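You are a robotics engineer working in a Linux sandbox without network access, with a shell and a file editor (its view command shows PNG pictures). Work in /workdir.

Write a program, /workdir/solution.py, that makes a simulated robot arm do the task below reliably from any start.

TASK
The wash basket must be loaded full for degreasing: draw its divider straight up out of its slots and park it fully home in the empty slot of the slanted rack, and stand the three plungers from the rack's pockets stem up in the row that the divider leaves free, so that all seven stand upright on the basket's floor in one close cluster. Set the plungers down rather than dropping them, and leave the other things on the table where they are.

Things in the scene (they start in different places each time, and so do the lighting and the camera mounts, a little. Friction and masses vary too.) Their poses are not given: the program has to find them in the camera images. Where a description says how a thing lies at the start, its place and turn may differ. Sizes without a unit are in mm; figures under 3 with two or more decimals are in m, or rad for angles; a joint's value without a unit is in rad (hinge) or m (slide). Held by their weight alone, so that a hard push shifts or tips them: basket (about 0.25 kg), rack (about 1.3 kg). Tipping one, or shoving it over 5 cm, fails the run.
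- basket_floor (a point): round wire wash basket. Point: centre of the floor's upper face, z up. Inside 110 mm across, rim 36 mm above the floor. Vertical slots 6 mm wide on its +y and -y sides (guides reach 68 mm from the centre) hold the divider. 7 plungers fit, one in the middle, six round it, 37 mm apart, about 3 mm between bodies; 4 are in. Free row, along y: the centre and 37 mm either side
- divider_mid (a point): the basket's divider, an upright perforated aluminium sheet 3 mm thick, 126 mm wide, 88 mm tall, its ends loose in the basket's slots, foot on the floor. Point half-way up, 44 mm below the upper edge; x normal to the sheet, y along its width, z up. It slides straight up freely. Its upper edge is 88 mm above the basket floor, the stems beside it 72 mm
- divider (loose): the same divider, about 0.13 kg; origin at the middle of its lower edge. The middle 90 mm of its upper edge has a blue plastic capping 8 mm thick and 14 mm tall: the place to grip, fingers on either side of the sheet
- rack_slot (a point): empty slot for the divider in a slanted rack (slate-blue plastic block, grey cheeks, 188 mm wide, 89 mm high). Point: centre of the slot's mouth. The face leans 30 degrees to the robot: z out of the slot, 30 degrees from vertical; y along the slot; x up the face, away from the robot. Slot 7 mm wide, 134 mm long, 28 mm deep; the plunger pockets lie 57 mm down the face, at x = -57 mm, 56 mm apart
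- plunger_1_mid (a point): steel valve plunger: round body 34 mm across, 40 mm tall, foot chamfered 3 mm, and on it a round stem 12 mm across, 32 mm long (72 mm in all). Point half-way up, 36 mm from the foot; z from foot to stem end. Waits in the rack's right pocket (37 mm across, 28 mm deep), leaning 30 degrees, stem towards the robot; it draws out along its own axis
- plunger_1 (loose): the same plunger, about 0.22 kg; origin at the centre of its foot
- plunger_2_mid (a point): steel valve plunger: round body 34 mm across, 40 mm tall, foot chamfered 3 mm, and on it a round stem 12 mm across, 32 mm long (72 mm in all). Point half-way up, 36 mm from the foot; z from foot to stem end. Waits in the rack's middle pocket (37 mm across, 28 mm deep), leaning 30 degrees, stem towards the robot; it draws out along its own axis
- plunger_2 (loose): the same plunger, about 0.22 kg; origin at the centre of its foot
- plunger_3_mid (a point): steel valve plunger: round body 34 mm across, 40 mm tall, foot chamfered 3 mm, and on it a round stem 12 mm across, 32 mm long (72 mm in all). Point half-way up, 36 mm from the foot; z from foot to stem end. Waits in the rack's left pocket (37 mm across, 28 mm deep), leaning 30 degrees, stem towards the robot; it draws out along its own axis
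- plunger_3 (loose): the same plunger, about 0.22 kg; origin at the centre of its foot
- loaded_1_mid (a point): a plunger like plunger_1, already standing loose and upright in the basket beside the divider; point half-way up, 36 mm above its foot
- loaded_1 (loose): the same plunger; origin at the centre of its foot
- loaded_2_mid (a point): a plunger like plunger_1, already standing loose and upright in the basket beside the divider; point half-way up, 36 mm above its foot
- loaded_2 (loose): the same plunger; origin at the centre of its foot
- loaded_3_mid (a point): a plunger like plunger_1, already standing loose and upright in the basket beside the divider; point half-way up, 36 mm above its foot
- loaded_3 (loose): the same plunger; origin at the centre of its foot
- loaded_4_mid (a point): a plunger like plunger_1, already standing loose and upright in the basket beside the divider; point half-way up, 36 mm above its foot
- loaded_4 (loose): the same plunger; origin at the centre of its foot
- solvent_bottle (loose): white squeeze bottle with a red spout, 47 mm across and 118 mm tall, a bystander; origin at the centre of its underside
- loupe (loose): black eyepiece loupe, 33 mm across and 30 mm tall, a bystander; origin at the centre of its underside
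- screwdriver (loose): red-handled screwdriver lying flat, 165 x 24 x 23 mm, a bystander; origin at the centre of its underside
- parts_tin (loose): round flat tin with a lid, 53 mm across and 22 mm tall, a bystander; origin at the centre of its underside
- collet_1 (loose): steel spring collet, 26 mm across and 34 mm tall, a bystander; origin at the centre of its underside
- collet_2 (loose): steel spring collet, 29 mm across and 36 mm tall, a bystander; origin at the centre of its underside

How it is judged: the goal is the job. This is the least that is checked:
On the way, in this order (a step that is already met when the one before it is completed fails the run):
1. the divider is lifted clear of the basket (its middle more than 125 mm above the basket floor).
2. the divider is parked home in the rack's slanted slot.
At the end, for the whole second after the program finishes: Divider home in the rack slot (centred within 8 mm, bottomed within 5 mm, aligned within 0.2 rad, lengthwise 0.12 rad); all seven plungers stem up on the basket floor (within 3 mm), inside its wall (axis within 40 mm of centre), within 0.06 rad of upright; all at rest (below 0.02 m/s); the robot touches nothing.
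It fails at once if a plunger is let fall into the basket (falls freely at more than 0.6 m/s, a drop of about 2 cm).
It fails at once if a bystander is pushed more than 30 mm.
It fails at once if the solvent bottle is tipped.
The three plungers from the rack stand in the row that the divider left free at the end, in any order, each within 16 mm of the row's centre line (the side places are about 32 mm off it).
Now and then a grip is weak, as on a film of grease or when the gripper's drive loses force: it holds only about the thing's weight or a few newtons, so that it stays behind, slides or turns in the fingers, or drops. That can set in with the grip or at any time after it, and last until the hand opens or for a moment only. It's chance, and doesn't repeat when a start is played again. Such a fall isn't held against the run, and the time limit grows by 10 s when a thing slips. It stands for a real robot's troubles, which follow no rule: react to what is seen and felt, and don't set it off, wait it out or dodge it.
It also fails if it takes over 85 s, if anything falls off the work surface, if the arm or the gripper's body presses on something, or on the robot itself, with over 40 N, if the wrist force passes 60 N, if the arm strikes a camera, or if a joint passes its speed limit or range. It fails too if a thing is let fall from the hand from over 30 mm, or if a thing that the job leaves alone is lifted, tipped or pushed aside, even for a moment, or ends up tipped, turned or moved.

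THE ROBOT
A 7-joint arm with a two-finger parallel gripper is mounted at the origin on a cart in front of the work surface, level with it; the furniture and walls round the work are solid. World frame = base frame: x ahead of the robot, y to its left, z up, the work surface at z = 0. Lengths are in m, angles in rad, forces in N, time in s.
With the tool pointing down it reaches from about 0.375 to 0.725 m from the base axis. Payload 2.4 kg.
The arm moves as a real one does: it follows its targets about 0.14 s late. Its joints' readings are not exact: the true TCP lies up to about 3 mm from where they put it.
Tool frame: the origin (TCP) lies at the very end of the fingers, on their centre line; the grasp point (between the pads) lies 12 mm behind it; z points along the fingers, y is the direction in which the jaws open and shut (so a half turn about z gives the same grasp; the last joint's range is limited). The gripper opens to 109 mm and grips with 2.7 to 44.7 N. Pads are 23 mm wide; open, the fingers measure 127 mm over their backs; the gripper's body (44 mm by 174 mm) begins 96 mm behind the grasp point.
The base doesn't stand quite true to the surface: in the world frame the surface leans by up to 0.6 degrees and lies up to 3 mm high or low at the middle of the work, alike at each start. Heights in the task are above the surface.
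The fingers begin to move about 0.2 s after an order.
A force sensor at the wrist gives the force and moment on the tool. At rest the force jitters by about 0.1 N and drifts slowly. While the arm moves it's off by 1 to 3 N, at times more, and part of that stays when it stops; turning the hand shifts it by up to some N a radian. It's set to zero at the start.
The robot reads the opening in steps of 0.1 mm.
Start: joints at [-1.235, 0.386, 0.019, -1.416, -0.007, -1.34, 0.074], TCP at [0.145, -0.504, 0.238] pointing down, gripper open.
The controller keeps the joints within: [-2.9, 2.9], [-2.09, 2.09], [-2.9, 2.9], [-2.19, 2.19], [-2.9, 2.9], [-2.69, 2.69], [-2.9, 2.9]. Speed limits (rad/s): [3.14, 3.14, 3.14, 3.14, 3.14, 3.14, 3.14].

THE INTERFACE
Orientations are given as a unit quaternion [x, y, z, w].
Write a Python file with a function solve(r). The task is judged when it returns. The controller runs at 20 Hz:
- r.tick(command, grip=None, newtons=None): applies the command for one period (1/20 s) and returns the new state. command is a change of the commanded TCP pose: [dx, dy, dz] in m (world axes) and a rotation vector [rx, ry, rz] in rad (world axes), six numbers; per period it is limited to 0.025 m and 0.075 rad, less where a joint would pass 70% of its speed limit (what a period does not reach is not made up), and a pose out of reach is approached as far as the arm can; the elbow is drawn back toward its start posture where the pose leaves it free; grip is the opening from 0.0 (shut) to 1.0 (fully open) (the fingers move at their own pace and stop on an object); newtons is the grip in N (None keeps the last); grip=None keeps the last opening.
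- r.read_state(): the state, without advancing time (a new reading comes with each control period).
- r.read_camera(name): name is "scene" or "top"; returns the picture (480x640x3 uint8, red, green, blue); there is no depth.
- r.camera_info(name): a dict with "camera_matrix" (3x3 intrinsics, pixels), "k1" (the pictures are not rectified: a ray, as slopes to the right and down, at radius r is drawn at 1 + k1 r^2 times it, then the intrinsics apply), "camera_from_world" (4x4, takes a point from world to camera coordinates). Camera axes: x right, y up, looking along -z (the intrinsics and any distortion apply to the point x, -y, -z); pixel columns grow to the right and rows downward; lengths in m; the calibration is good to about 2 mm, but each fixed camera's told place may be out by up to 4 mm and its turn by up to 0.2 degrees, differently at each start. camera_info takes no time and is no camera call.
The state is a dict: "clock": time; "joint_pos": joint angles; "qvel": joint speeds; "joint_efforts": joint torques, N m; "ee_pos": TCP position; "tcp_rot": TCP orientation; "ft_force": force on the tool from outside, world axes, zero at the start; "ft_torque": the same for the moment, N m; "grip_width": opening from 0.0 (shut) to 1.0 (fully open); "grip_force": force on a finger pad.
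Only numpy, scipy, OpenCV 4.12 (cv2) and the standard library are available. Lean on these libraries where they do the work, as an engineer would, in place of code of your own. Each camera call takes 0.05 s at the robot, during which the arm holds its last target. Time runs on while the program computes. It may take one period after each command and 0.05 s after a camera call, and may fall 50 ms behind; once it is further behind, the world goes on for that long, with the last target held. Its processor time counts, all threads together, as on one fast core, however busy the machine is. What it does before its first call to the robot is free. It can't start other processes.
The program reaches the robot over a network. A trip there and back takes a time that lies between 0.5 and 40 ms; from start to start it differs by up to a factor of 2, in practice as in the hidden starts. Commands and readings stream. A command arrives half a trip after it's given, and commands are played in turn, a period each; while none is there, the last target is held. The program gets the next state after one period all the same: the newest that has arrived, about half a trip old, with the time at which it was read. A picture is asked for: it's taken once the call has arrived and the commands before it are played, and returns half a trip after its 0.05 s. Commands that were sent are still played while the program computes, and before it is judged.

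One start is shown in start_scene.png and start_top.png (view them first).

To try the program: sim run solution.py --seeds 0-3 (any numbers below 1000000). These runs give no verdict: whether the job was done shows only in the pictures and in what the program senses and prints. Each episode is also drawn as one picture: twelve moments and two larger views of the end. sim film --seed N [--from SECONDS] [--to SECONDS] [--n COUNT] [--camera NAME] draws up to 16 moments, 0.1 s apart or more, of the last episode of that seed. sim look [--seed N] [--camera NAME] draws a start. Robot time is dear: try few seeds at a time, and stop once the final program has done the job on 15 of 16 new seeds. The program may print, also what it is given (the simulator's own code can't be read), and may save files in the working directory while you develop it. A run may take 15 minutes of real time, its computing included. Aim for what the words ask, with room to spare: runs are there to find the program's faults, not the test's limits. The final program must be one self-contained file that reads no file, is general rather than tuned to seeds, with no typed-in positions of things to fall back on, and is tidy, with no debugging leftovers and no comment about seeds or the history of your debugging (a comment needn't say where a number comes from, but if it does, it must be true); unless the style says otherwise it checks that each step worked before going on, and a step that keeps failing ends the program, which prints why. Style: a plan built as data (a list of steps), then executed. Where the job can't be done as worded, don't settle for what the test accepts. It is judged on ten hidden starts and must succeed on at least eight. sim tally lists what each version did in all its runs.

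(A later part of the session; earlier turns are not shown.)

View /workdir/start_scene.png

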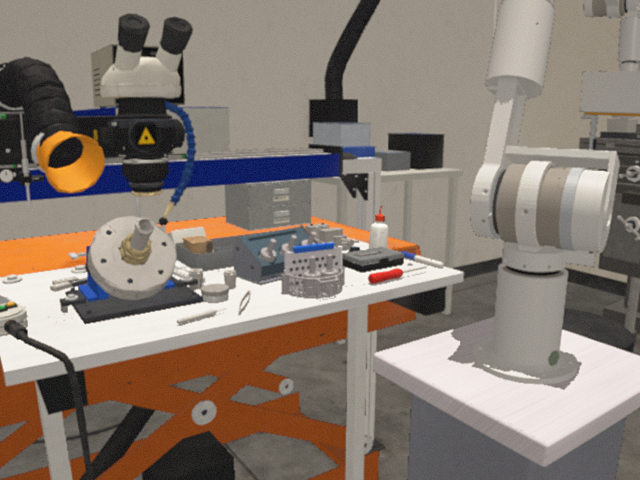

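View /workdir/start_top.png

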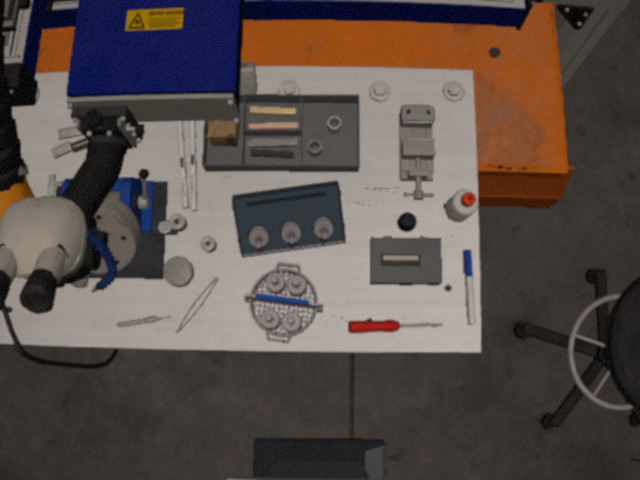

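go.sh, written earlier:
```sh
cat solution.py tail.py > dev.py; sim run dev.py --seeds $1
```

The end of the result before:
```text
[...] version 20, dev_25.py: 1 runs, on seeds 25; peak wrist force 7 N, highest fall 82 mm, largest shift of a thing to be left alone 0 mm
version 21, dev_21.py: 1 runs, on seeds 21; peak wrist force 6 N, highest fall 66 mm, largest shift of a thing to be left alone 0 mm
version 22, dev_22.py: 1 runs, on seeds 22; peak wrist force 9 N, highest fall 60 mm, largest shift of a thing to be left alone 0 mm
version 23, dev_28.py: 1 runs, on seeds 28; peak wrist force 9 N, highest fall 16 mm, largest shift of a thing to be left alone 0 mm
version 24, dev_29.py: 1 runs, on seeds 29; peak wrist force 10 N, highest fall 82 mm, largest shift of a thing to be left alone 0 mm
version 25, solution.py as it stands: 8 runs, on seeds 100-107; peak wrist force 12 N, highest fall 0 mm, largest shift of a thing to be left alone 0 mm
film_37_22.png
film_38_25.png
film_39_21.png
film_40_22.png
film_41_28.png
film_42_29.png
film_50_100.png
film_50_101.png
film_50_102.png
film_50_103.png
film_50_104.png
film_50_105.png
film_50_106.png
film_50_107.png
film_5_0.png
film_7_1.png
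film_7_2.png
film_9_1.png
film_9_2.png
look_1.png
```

```bash
cd /workdir && sed -n 358,652p solution.py
```

View /workdir/pics/film_50_104.png

```text
        if self.width < 0.5 * self.held_width:
            self.held_width = 0.0
            raise StepFailed('it slipped out of the fingers')

    def move(self, goal, via=None, speed=0.35, guard=12.0, watch_grip=0.0):
        """Move to `goal` with ramped speed; a `via` point bends the path towards itself.

        A force over `guard` ends the move, as does a weakening grip within the first `watch_grip` m.
        """
        start, rest_force = self.target, self.state['ft_force']
        a, c = start[:3, 3], goal[:3, 3]
        b = (a + c) / 2 if via is None else via
        knots = np.linspace(0, 1, 41)[:, None]
        curve = (1 - knots) ** 2 * a + 2 * knots * (1 - knots) * b + knots ** 2 * c
        way = np.r_[0, np.cumsum(np.linalg.norm(np.diff(curve, axis=0), axis=1))]
        rotation = rotation_between(start, goal)
        cruise = max(way[-1] / speed, np.linalg.norm(rotation) / TURN_RATE, np.sqrt(way[-1] / 0.6), PERIOD)
        count = int(np.ceil(cruise / PERIOD))
        rates = np.convolve(np.ones(count), np.ones(min(count, 7)))
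        for u in np.cumsum(rates) / rates.sum():
            pose = shift(*(np.interp(u * way[-1], way, values) for values in curve.T))
            pose[:3, :3] = Rotation.from_rotvec(u * rotation).as_matrix() @ start[:3, :3]
            self.tick(pose)
            self.check_force(rest_force, guard)
            if u * way[-1] < watch_grip and not self.firm:
                self.halt()
                raise StepFailed('the grip weakened')

    def check_force(self, rest_force, guard):
        force = self.state['ft_force']
        if np.linalg.norm(force - rest_force) > guard and np.linalg.norm(force) > np.linalg.norm(rest_force):
            self.halt()
            self.tick(moved(self.target, *force / np.linalg.norm(force) * 2 * MM))
            raise StepFailed('the hand met an obstacle')

    def halt(self):
        """Give up the way that the hand still lags behind its target."""
        self.tick(moved(self.target, *np.clip((self.pose - self.target)[:3, 3], -0.014, 0.014)))

    def stand_still(self):
        for count in range(16):
            before = self.pose
            self.tick()
            self.check_force(np.zeros(3), 14.0)
            if count >= 3 and np.linalg.norm(self.pose[:3, 3] - before[:3, 3]) < 0.12 * MM:
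                break

    def settle(self):
        """Wait until the hand stands still, and make up any way that the controller has left out."""
        self.stand_still()
        goal = self.target
        if np.linalg.norm((self.pose - goal)[:3, 3]) > 3 * MM:
            self.synchronise()
            self.move(goal)
            self.stand_still()

    def synchronise(self):
        """Take the resting hand's pose as the controller's target."""
        for _ in range(3):
            self.stand_still()
        self.target = self.pose

    def force(self, samples=4):
        readings = []
        for _ in range(samples):
            self.tick()
            readings.append(self.state['ft_force'])
        return np.mean(readings, 0)

    def jaws(self, opening):
        """Open or shut the jaws and wait until they have stopped."""
        self.opening, self.held_width = opening, 0.0
        for count in range(30):
            before = self.width
            self.tick()
            if count >= 6 and abs(self.width - before) < 0.15 * MM:
                break

    def grasp(self, thickness):
        opening = self.opening
        self.jaws(0)
        if abs(self.width - thickness) > 2.5 * MM:
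            self.jaws(opening)
            raise StepFailed('the jaws did not close on it')
        self.held_width = self.width

    def swing_up(self, thickness, travel):
        """Grip a thing and raise it by `travel` so lightly that its weight turns it between the pads."""
        self.grasp(thickness)
        self.grip_force = LIGHT_GRIP_FORCE
        try:
            self.stand_still()
            self.move(moved(self.target, *travel), speed=0.05, guard=9.0)
            self.stand_still()
        finally:
            self.grip_force = GRIP_FORCE
        self.stand_still()

    def draw_out(self, thickness, axis, distance, speed, guided):
        """Grip a thing and draw it along `axis` out of its seat, which guides it for the first `guided` m.

        If the grip gives way on that stretch, the thing is put back and gripped anew.
        """
        seat, opening, empty_force = self.target, self.opening, self.state['ft_force']
        for _ in range(ATTEMPTS):
            self.grasp(thickness)
            try:
                self.move(moved(seat, *axis * distance), speed=speed, guard=9.0, watch_grip=guided)
                return
            except StepFailed as reason:
                if not self.held_width:
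                    raise
                print(f'Putting it back for a new grip: {reason}.')
            self.held_width = 0.0
            self.feel(-axis, (self.target - seat)[:3, 3] @ axis, 0.05, empty_force, 2.0)
            self.jaws(opening)
            self.move(seat, speed=0.08, guard=6.0)
            self.settle()
        raise StepFailed('the jaws got no firm hold')

    def feel(self, direction, distance, speed, free_force, limit):
        """Advance, yielding sideways. Returns the force that stopped the hand, or None."""
        count = max(1, int(np.ceil(distance / (speed * PERIOD))))
        for _ in range(count):
            contact = self.state['ft_force'] - free_force
            resistance = -contact @ direction
            if resistance > limit + 25 * speed:
                self.halt()
                contact = self.force(3) - free_force
                if -contact @ direction > 0.6 * limit:
                    return contact
                continue
            sideways = contact + resistance * direction
            size = np.linalg.norm(sideways)
            give = sideways / max(size, 1e-6) * np.clip((size - 1.2) * 0.06, 0, 0.3) * MM
            self.tick(moved(self.target, *(direction * distance / count + give)))
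        return None

    def insert(self, home, axis, depth, search):
        """Lower the held thing along `axis` into an opening `depth` deep, until it stands on the bottom.

        `home` is where the hand should then be. If the thing lands on the opening's edge, it
        is moved the way the edge pushes it, or else by the next of the `search` offsets.
        """
        def height():
            return (self.target - home)[:3, 3] @ axis

        self.move(moved(home, *axis * (depth + 4 * MM)))
        self.settle()
        free_force, search, last_stop = self.force(), list(search), np.inf
        for _ in range(9):
            contact = None
            for end, speed in ((depth - 7 * MM, 0.015), (4 * MM, 0.035), (-12 * MM, 0.01)):
                if contact is None and height() > end:
                    contact = self.feel(-axis, height() - end, speed, free_force, 2.0)
            stop = height()
            # Deep in the opening, two stops at one height are the bottom, met early by a thing that has slid.
            if stop < 4 * MM or (stop < depth - 10 * MM and abs(stop - last_stop) < 1.5 * MM):
                self.tick(moved(self.target, *axis * 0.5 * MM))
                return
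            last_stop = stop
            push = contact - (contact @ axis) * axis
            if np.linalg.norm(push) > max(1.0, 0.35 * contact @ axis):
                sidestep = push / np.linalg.norm(push) * 1.2 * MM
            elif stop < depth - 10 * MM:
                sidestep = np.zeros(3)
            elif search:
                sidestep = search.pop(0) + stop * axis - (self.target - home)[:3, 3]
            else:
                break
            self.move(moved(self.target, *axis * 3 * MM))
            self.move(moved(self.target, *sidestep))
            self.settle()
            free_force = self.force()
        self.move(moved(self.target, *axis * (depth + 10 * MM - height())), speed=0.1)
        raise StepFailed('it would not go in')


# ---------------------------------------------------------------- job

def describe_slip(intended, seen):
    """A note on how far the grip that was seen differs from the intended one, if it does."""
    slide, angle = (seen - intended)[2, 3], np.linalg.norm(rotation_between(intended, seen))
    if slide > 4 * MM or angle > 0.05:
        return f'done, after it had slid {slide / MM:.0f} mm and turned {angle:.2f} rad in the fingers'
    return None


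class Job:
    def __init__(self, robot):
        self.arm = Arm(robot)
        self.top, self.side = Camera(robot, 'top'), Camera(robot, 'scene')
        self.pictures = {}          # the latest pictures without the arm in them
        self.basket = self.slot = self.divider = None
        self.waiting = []           # poses of the plungers in the rack
        self.fallen = None          # pose of a plunger that has fallen
        self.reference = {}         # such pictures from when everything was last in order
        self.aside = None           # where the hand is out of the cameras' way
        self.stem_angle = STEM_ANGLE
        self.standing = {}          # filled places of the row: where their plungers stand

    # -- looking

    def photograph(self):
        self.pictures = {camera: camera.picture(3) for camera in (self.top, self.side)}

    def step_aside_and_photograph(self):
        arm = self.arm
        arm.opening = max(arm.opening, 24 * MM)
        arm.move(arm.target @ shift(z=-45 * MM))
        arm.move(self.aside, via=np.r_[arm.target[:2, 3], max(0.2, arm.target[2, 3])], speed=0.42)
        for _ in range(3):
            arm.tick()
        self.photograph()

    def survey(self):
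        """Find the basket and the rack roughly, as patches of the right size that are bluer than their surroundings."""
        self.photograph()
        red, green, blue = np.moveaxis(cv2.GaussianBlur(self.pictures[self.top], (0, 0), 0.8) + 5, 2, 0)
        capping = find_blob(self.top, [blue > ratio * red for ratio in (1.4, 1.7, 2.1)],
                            FLOOR_HEIGHT + DIVIDER_HEIGHT, 90 * MM, 9 * MM, 'divider')
        self.basket = capping @ shift(z=-DIVIDER_HEIGHT)
        rack = find_blob(self.top, [green + blue > ratio * red for ratio in np.arange(1.9, 2.7, 0.06)],
                         FLOOR_HEIGHT + SLOT_HEIGHT, 180 * MM, 100 * MM, 'rack')
        self.slot = rack @ shift(x=33 * MM) @ turn('y', -SLANT)

    def align_cameras(self):
        """Show the hand to both cameras and shift each picture so that it agrees with the arm."""
        arm = self.arm
        backdrop = apply(self.slot, (-22 * MM, 0, 0))
        end = self.top.on_plane(self.top.project(backdrop), 0.13 + 194 * MM)[0]
        arm.opening = 50 * MM
        arm.move(shift(*end[:2], 0.13) @ turn('z', 0.2) @ shift(x=-87 * MM) @ JAWS_ALONG_X)
        arm.synchronise()
        hand = arm.pose
        half = arm.width / MM / 2
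        far = -np.sign(apply(inv(hand), self.side.position)[1])
        pad = box((-11.5, 11.5), (far * half, far * (half + 2)), (-56, 0))
        outlines = [Outline(self.top, brightness(self.top.picture()), hand, [HAND_BODY],
                            keep=lambda point: far * point[1] > 55 * MM),
                    Outline(self.side, -brightness(self.side.picture()), hand, [pad])]
        for outline in outlines:
            offset, strength = maximise(lambda *o: outline.strength(hand, o).mean(), (1.5, 1.5), (5, 5))
            if strength < 1.0:
                raise StepFailed(f'the {outline.camera.name} camera does not see the hand')
            outline.camera.matrix[:2, 2] += offset

    def locate(self):
        """Fit the divider, the basket and the rack to the pictures of the survey."""
        outlines = [Outline(camera, blueness(picture), self.basket, [CAPPING])
                    for camera, picture in self.pictures.items()]
        rough, _ = fit_pose(outlines[:1], lambda x, y: moved(self.basket, x, y), (3 * MM, 3 * MM), (3, 3))
        self.divider, strength = fit_pose(outlines, lambda *p: moved(rough, *p),
                                          (2 * MM, 2 * MM, 2 * MM, 0.03), (0, 0, 3, 0))
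        if strength < 1.2:
            raise StepFailed('the divider is not seen clearly')
        self.basket = self.divider
        self.locate_basket()

        grey = brightness(self.pictures[self.top])
        rough = moved(self.slot, 0, 0, self.basket[2, 3] + SLOT_HEIGHT - self.slot[2, 3])
        plungers = [apply(shift(*pocket, -DEPTH), part) for pocket in POCKETS for part in (BODY_ABOVE_POCKET, STEM)]
        outlines = [Outline(self.top, grey, rough, plungers), Outline(self.top, -grey, rough, [SLOT_MOUTH])]
        self.slot, strength = fit_pose(outlines, lambda x, y, yaw: moved(rough, x, y, 0, yaw),
                                 (2.5 * MM, 2.5 * MM, 0.03), (5, 5, 1))
        if strength < 1.0:
            raise StepFailed('the rack is not seen clearly')
        self.aside = shift(self.basket[0, 3] - 0.03, min(self.basket[1, 3], self.slot[1, 3]) - 0.3, 0.19) @ JAWS_ALONG_Y

    def locate_basket(self):
        """Centre the basket's frame on the four plungers that stand in it from the start."""
        grey = brightness(self.pictures[self.top])
        outlines = [Outline(self.top, grey, self.basket, [apply(shift(*spot), face) for spot in LOADED])
                    for face in PLUNGER_FACES]
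        pose, strength = fit_pose(outlines, lambda x, y, yaw: moved(self.basket, x, y, 0, yaw),
                                  (2 * MM, 2 * MM, 0.05), (3, 3, 1))
        if strength < 0.6:
            raise StepFailed('the plungers in the basket are not seen clearly')
        self.basket = pose

    def match_plungers(self, spots):
        """For each spot in the basket: how much it looks like the four loaded plungers, and where exactly."""
        scale, half, radius, reach = 0.5 * MM, 130, 30, 12
        grid = (np.moveaxis(np.mgrid[:2 * half + 1, :2 * half + 1], 0, -1) - half) * scale
        pixels = self.top.project(apply(self.basket, np.dstack([grid, np.full(grid.shape[:2], BODY_HEIGHT)])))
        plan_view = cv2.remap(brightness(self.pictures[self.top]), pixels.astype(np.float32), None, cv2.INTER_CUBIC)

        def window(image, spot, size):
            row, column = np.round(np.array(spot) / scale).astype(int) + len(image) // 2
            return image[row - size:row + size + 1, column - size:column + size + 1]

        template = np.mean([window(plan_view, spot, radius) for spot in LOADED], 0)
        disc = cv2.getStructuringElement(cv2.MORPH_ELLIPSE, template.shape)
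        likeness = cv2.matchTemplate(plan_view, template, cv2.TM_CCOEFF_NORMED, mask=disc)
        for spot in spots:
```

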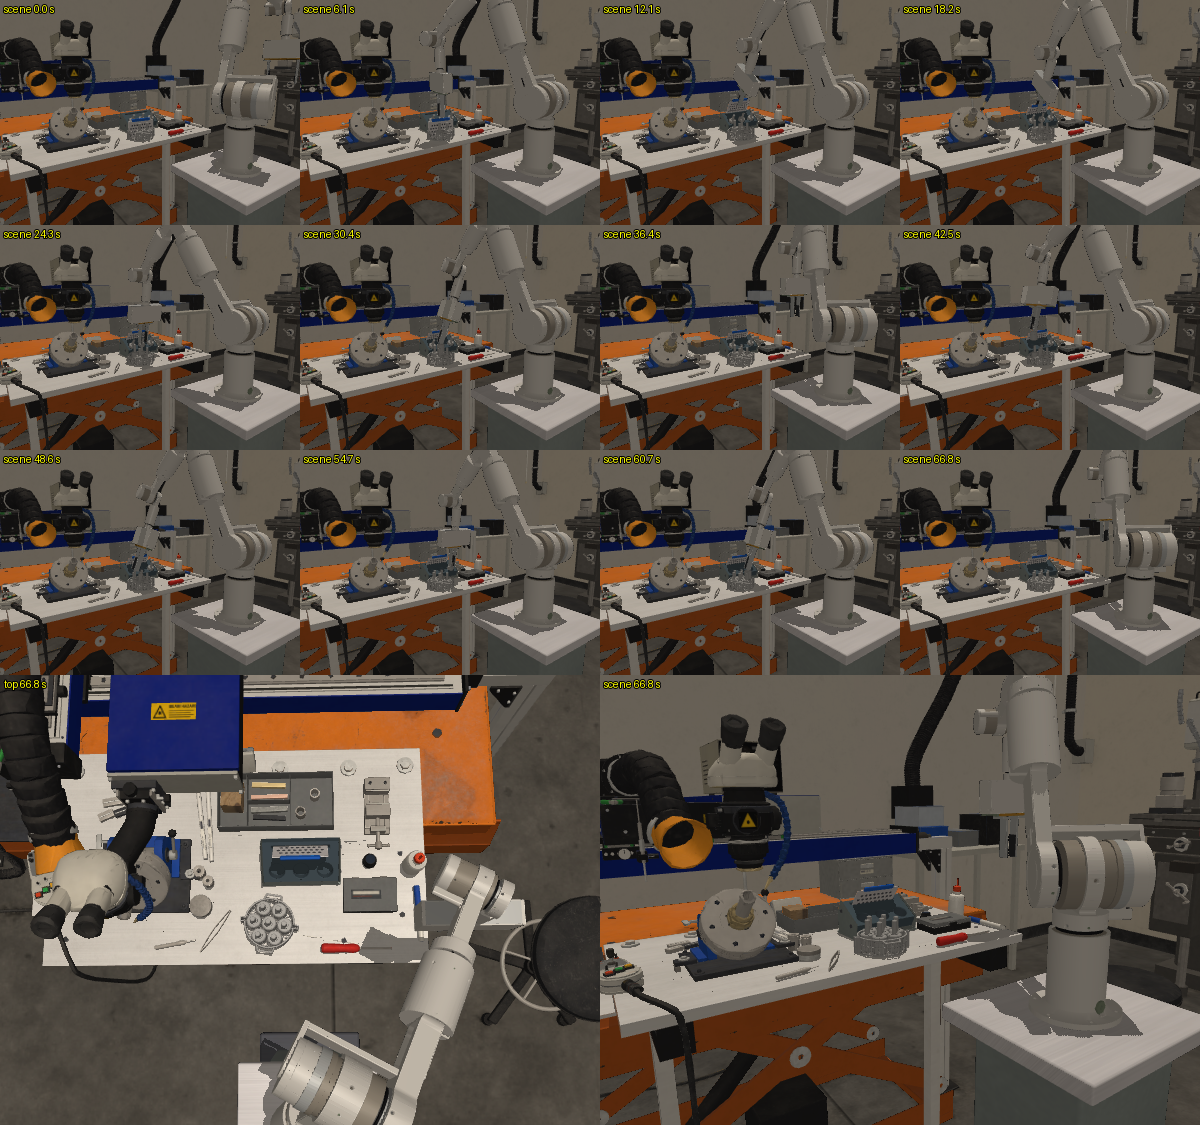

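```bash
cd /workdir && cp solution.py before_tidy.py && python3 - <<'E'
import ast
s=open('solution.py').read()
def rep(a,b):
    global s
    assert s.count(a)==1,a
    s=s.replace(a,b)
rep("\n                                 (2.5 * MM, 2.5 * MM, 0.03), (5, 5, 1))","\n                                       (2.5 * MM, 2.5 * MM, 0.03), (5, 5, 1))")
rep("# such pictures from when everything was last in order","# pictures from when everything was last in order")
rep("        self.stem_angle = STEM_ANGLE\n        self.standing","        self.stem_angle = STEM_ANGLE    # between the fingers and the stem that they hold\n        self.standing")
open('solution.py','w').write(s)
print(ast.dump(ast.parse(s))==ast.dump(ast.parse(open('before_tidy.py').read())))
E
sim run solution.py --seeds 108-111
```

```text
True
seed 108: ran (64.87 s, 0.18 s of it while the program computed)
  peaks (forces smoothed over 0.04 s; joint_speed as a share of its limit): {'wrist_N': 7.42, 'joint_speed': 0.48}
  printed:
      0.0 s  survey: done
      3.9 s  align cameras: done
      3.9 s  locate: done
    Putting it back for a new grip: the grip weakened.
     10.4 s  draw divider: done
     15.9 s  park divider: done
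     18.3 s  check divider: seen 1.0 mm above home, -0.1 mm along the slot
     23.7 s  pick plunger 1: done
     30.9 s  place plunger 1: done
     33.3 s  check plunger 1: standing at (-0.5, 0.0) mm from the centre
     38.7 s  pick plunger 2: done
     46.1 s  place plunger 2: done
     48.5 s  check plunger 2: standing at (-0.5, 0.0), (-1.0, 35.0) mm from the centre
     53.7 s  pick plunger 3: done
     60.9 s  place plunger 3: done
     63.3 s  check plunger 3: standing at (-0.5, 0.0), (-0.5, 35.0), (-0.5, -37.0) mm from the centre
     63.3 s  check loaded plungers: done
    The divider is parked and the basket is full.
seed 109: ran (63.46 s, 0.17 s of it while the program computed)
  peaks (forces smoothed over 0.04 s; joint_speed as a share of its limit): {'wrist_N': 6.5, 'joint_speed': 0.48}
  printed:
      0.0 s  survey: done
      4.2 s  align cameras: done
      4.2 s  locate: done
      9.3 s  draw divider: done
     14.9 s  park divider: done
     17.3 s  check divider: seen 1.2 mm above home, 1.1 mm along the slot
     22.6 s  pick plunger 1: done
     29.8 s  place plunger 1: done
     32.2 s  check plunger 1: standing at (-1.5, -1.5) mm from the centre
     37.2 s  pick plunger 2: done
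     44.5 s  place plunger 2: done
     47.0 s  check plunger 2: standing at (-1.5, -1.5), (-1.5, 34.5) mm from the centre
     51.9 s  pick plunger 3: done
     59.5 s  place plunger 3: done
     61.9 s  check plunger 3: standing at (-1.5, -1.5), (-1.0, 34.5), (-1.0, -38.0) mm from the centre
     61.9 s  check loaded plungers: done
    The divider is parked and the basket is full.
seed 110: ran (63.55 s, 0.19 s of it while the program computed)
  peaks (forces smoothed over 0.04 s; joint_speed as a share of its limit): {'wrist_N': 5.68, 'joint_speed': 0.47}
  printed:
      0.0 s  survey: done
      4.5 s  align cameras: done
      4.5 s  locate: done
      9.4 s  draw divider: done
     14.9 s  park divider: done
     17.2 s  check divider: seen 1.7 mm above home, 1.1 mm along the slot
     22.6 s  pick plunger 1: done
     29.9 s  place plunger 1: done
     32.3 s  check plunger 1: standing at (1.0, 1.0) mm from the centre
     37.5 s  pick plunger 2: done
     45.0 s  place plunger 2: done
     47.4 s  check plunger 2: standing at (1.0, 0.0), (1.0, 37.5) mm from the centre
     52.3 s  pick plunger 3: done
     59.5 s  place plunger 3: done
     61.9 s  check plunger 3: standing at (1.0, 0.0), (1.0, 37.5), (1.0, -35.5) mm from the centre
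     61.9 s  check loaded plungers: done
    The divider is parked and the basket is full.
seed 111: ran (35.78 s, 0.19 s of it while the program computed)
  peaks (forces smoothed over 0.04 s; joint_speed as a share of its limit): {'wrist_N': 8.06, 'joint_speed': 0.34}
  printed:
      0.0 s  survey: done
      3.9 s  align cameras: done
      3.9 s  locate: done
      8.9 s  draw divider: done
     16.3 s  park divider: done
     18.4 s  check divider: the plungers in the basket are not seen clearly
     24.0 s  draw divider: the jaws did not close on it
     26.4 s  check divider: the plungers in the basket are not seen clearly
     31.8 s  draw divider: the jaws did not close on it
     34.2 s  check divider: the plungers in the basket are not seen clearly
    Stopped at "check divider": the plungers in the basket are not seen clearly.
seed 108 drawn, picture: /workdir/pics/film_54_108.png
seed 109 drawn, picture: /workdir/pics/film_54_109.png
seed 110 drawn, picture: /workdir/pics/film_54_110.png
seed 111 drawn, picture: /workdir/pics/film_54_111.png
4 run
```

View /workdir/pics/film_54_111.png

```bash
cd /workdir && cat go.sh tail.py; sim tally | tail -3; ls
```

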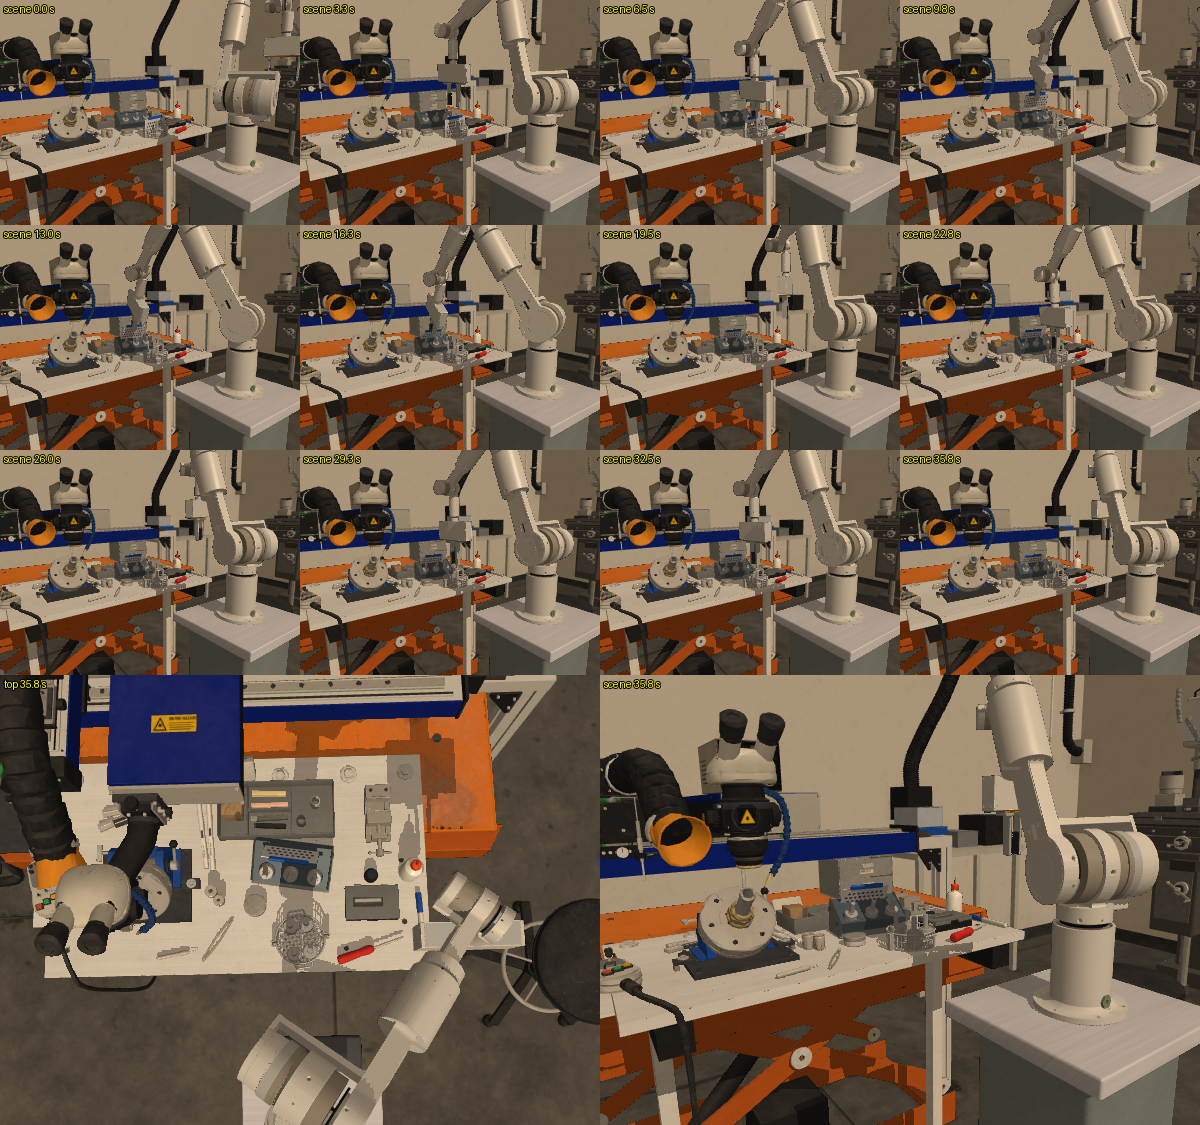

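```text
cat solution.py tail.py > dev.py; sim run dev.py --seeds $1

# ---- development recorder
import pickle, time, traceback
np.set_printoptions(precision=4,suppress=True,linewidth=150)
_solve=solve
def solve(r):
    L={'log':[],'pics':[],'info':{n:r.camera_info(n) for n in('top','scene')}}
    _tick=Arm.tick; _pic=Camera.picture
    def tick(s,*a,**k):
        _tick(s,*a,**k); L['log'].append(dict(s.state,target=s.target,opening=s.opening))
    def pic(s,*a,**k):
        p=_pic(s,*a,**k); L['pics'].append((s.name,r.read_state(),p.round().astype(np.uint8),s.matrix.copy())); return p
    Arm.tick=tick; Camera.picture=pic
    try: _solve(r)
    finally:
        n='d/r_%d.pkl'%(time.time()*1e3%1e9); print('saved',n); pickle.dump(L,open(n,'wb'))
version 24, dev_29.py: 1 runs, on seeds 29; peak wrist force 10 N, highest fall 82 mm, largest shift of a thing to be left alone 0 mm
version 25, solution.py: 8 runs, on seeds 100-107; peak wrist force 12 N, highest fall 0 mm, largest shift of a thing to be left alone 0 mm
version 26, solution.py as it stands: 4 runs, on seeds 108-111; peak wrist force 8 N, highest fall 0 mm, largest shift of a thing to be left alone 0 mm
before_tidy.py
brief.sh
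c.py
d
debug_version.py
dev.py
dev_20.py
dev_21.py
dev_22.py
dev_23.py
dev_24.py
dev_25.py
dev_26.py
dev_27.py
dev_28.py
dev_29.py
ed.py
edge.py
ends.py
ev.py
ex.py
ex2.py
fk.py
geo.py
gi.sh
go.sh
grab.py
inj.py
keep.py
lg.py
m.py
o1.txt
o2.txt
off.py
oi_20.txt
oi_21.txt
oi_22.txt
oi_23.txt
oi_24.txt
oi_25.txt
oi_26.txt
oi_27.txt
oi_28.txt
oi_29.txt
ov.py
pics
rect.py
show.py
solution.py
start_scene.png
start_top.png
t1.py
t2.py
t3.py
t4.py
t5.py
t6.py
t7.py
t8.py
tail.py
v.py
```

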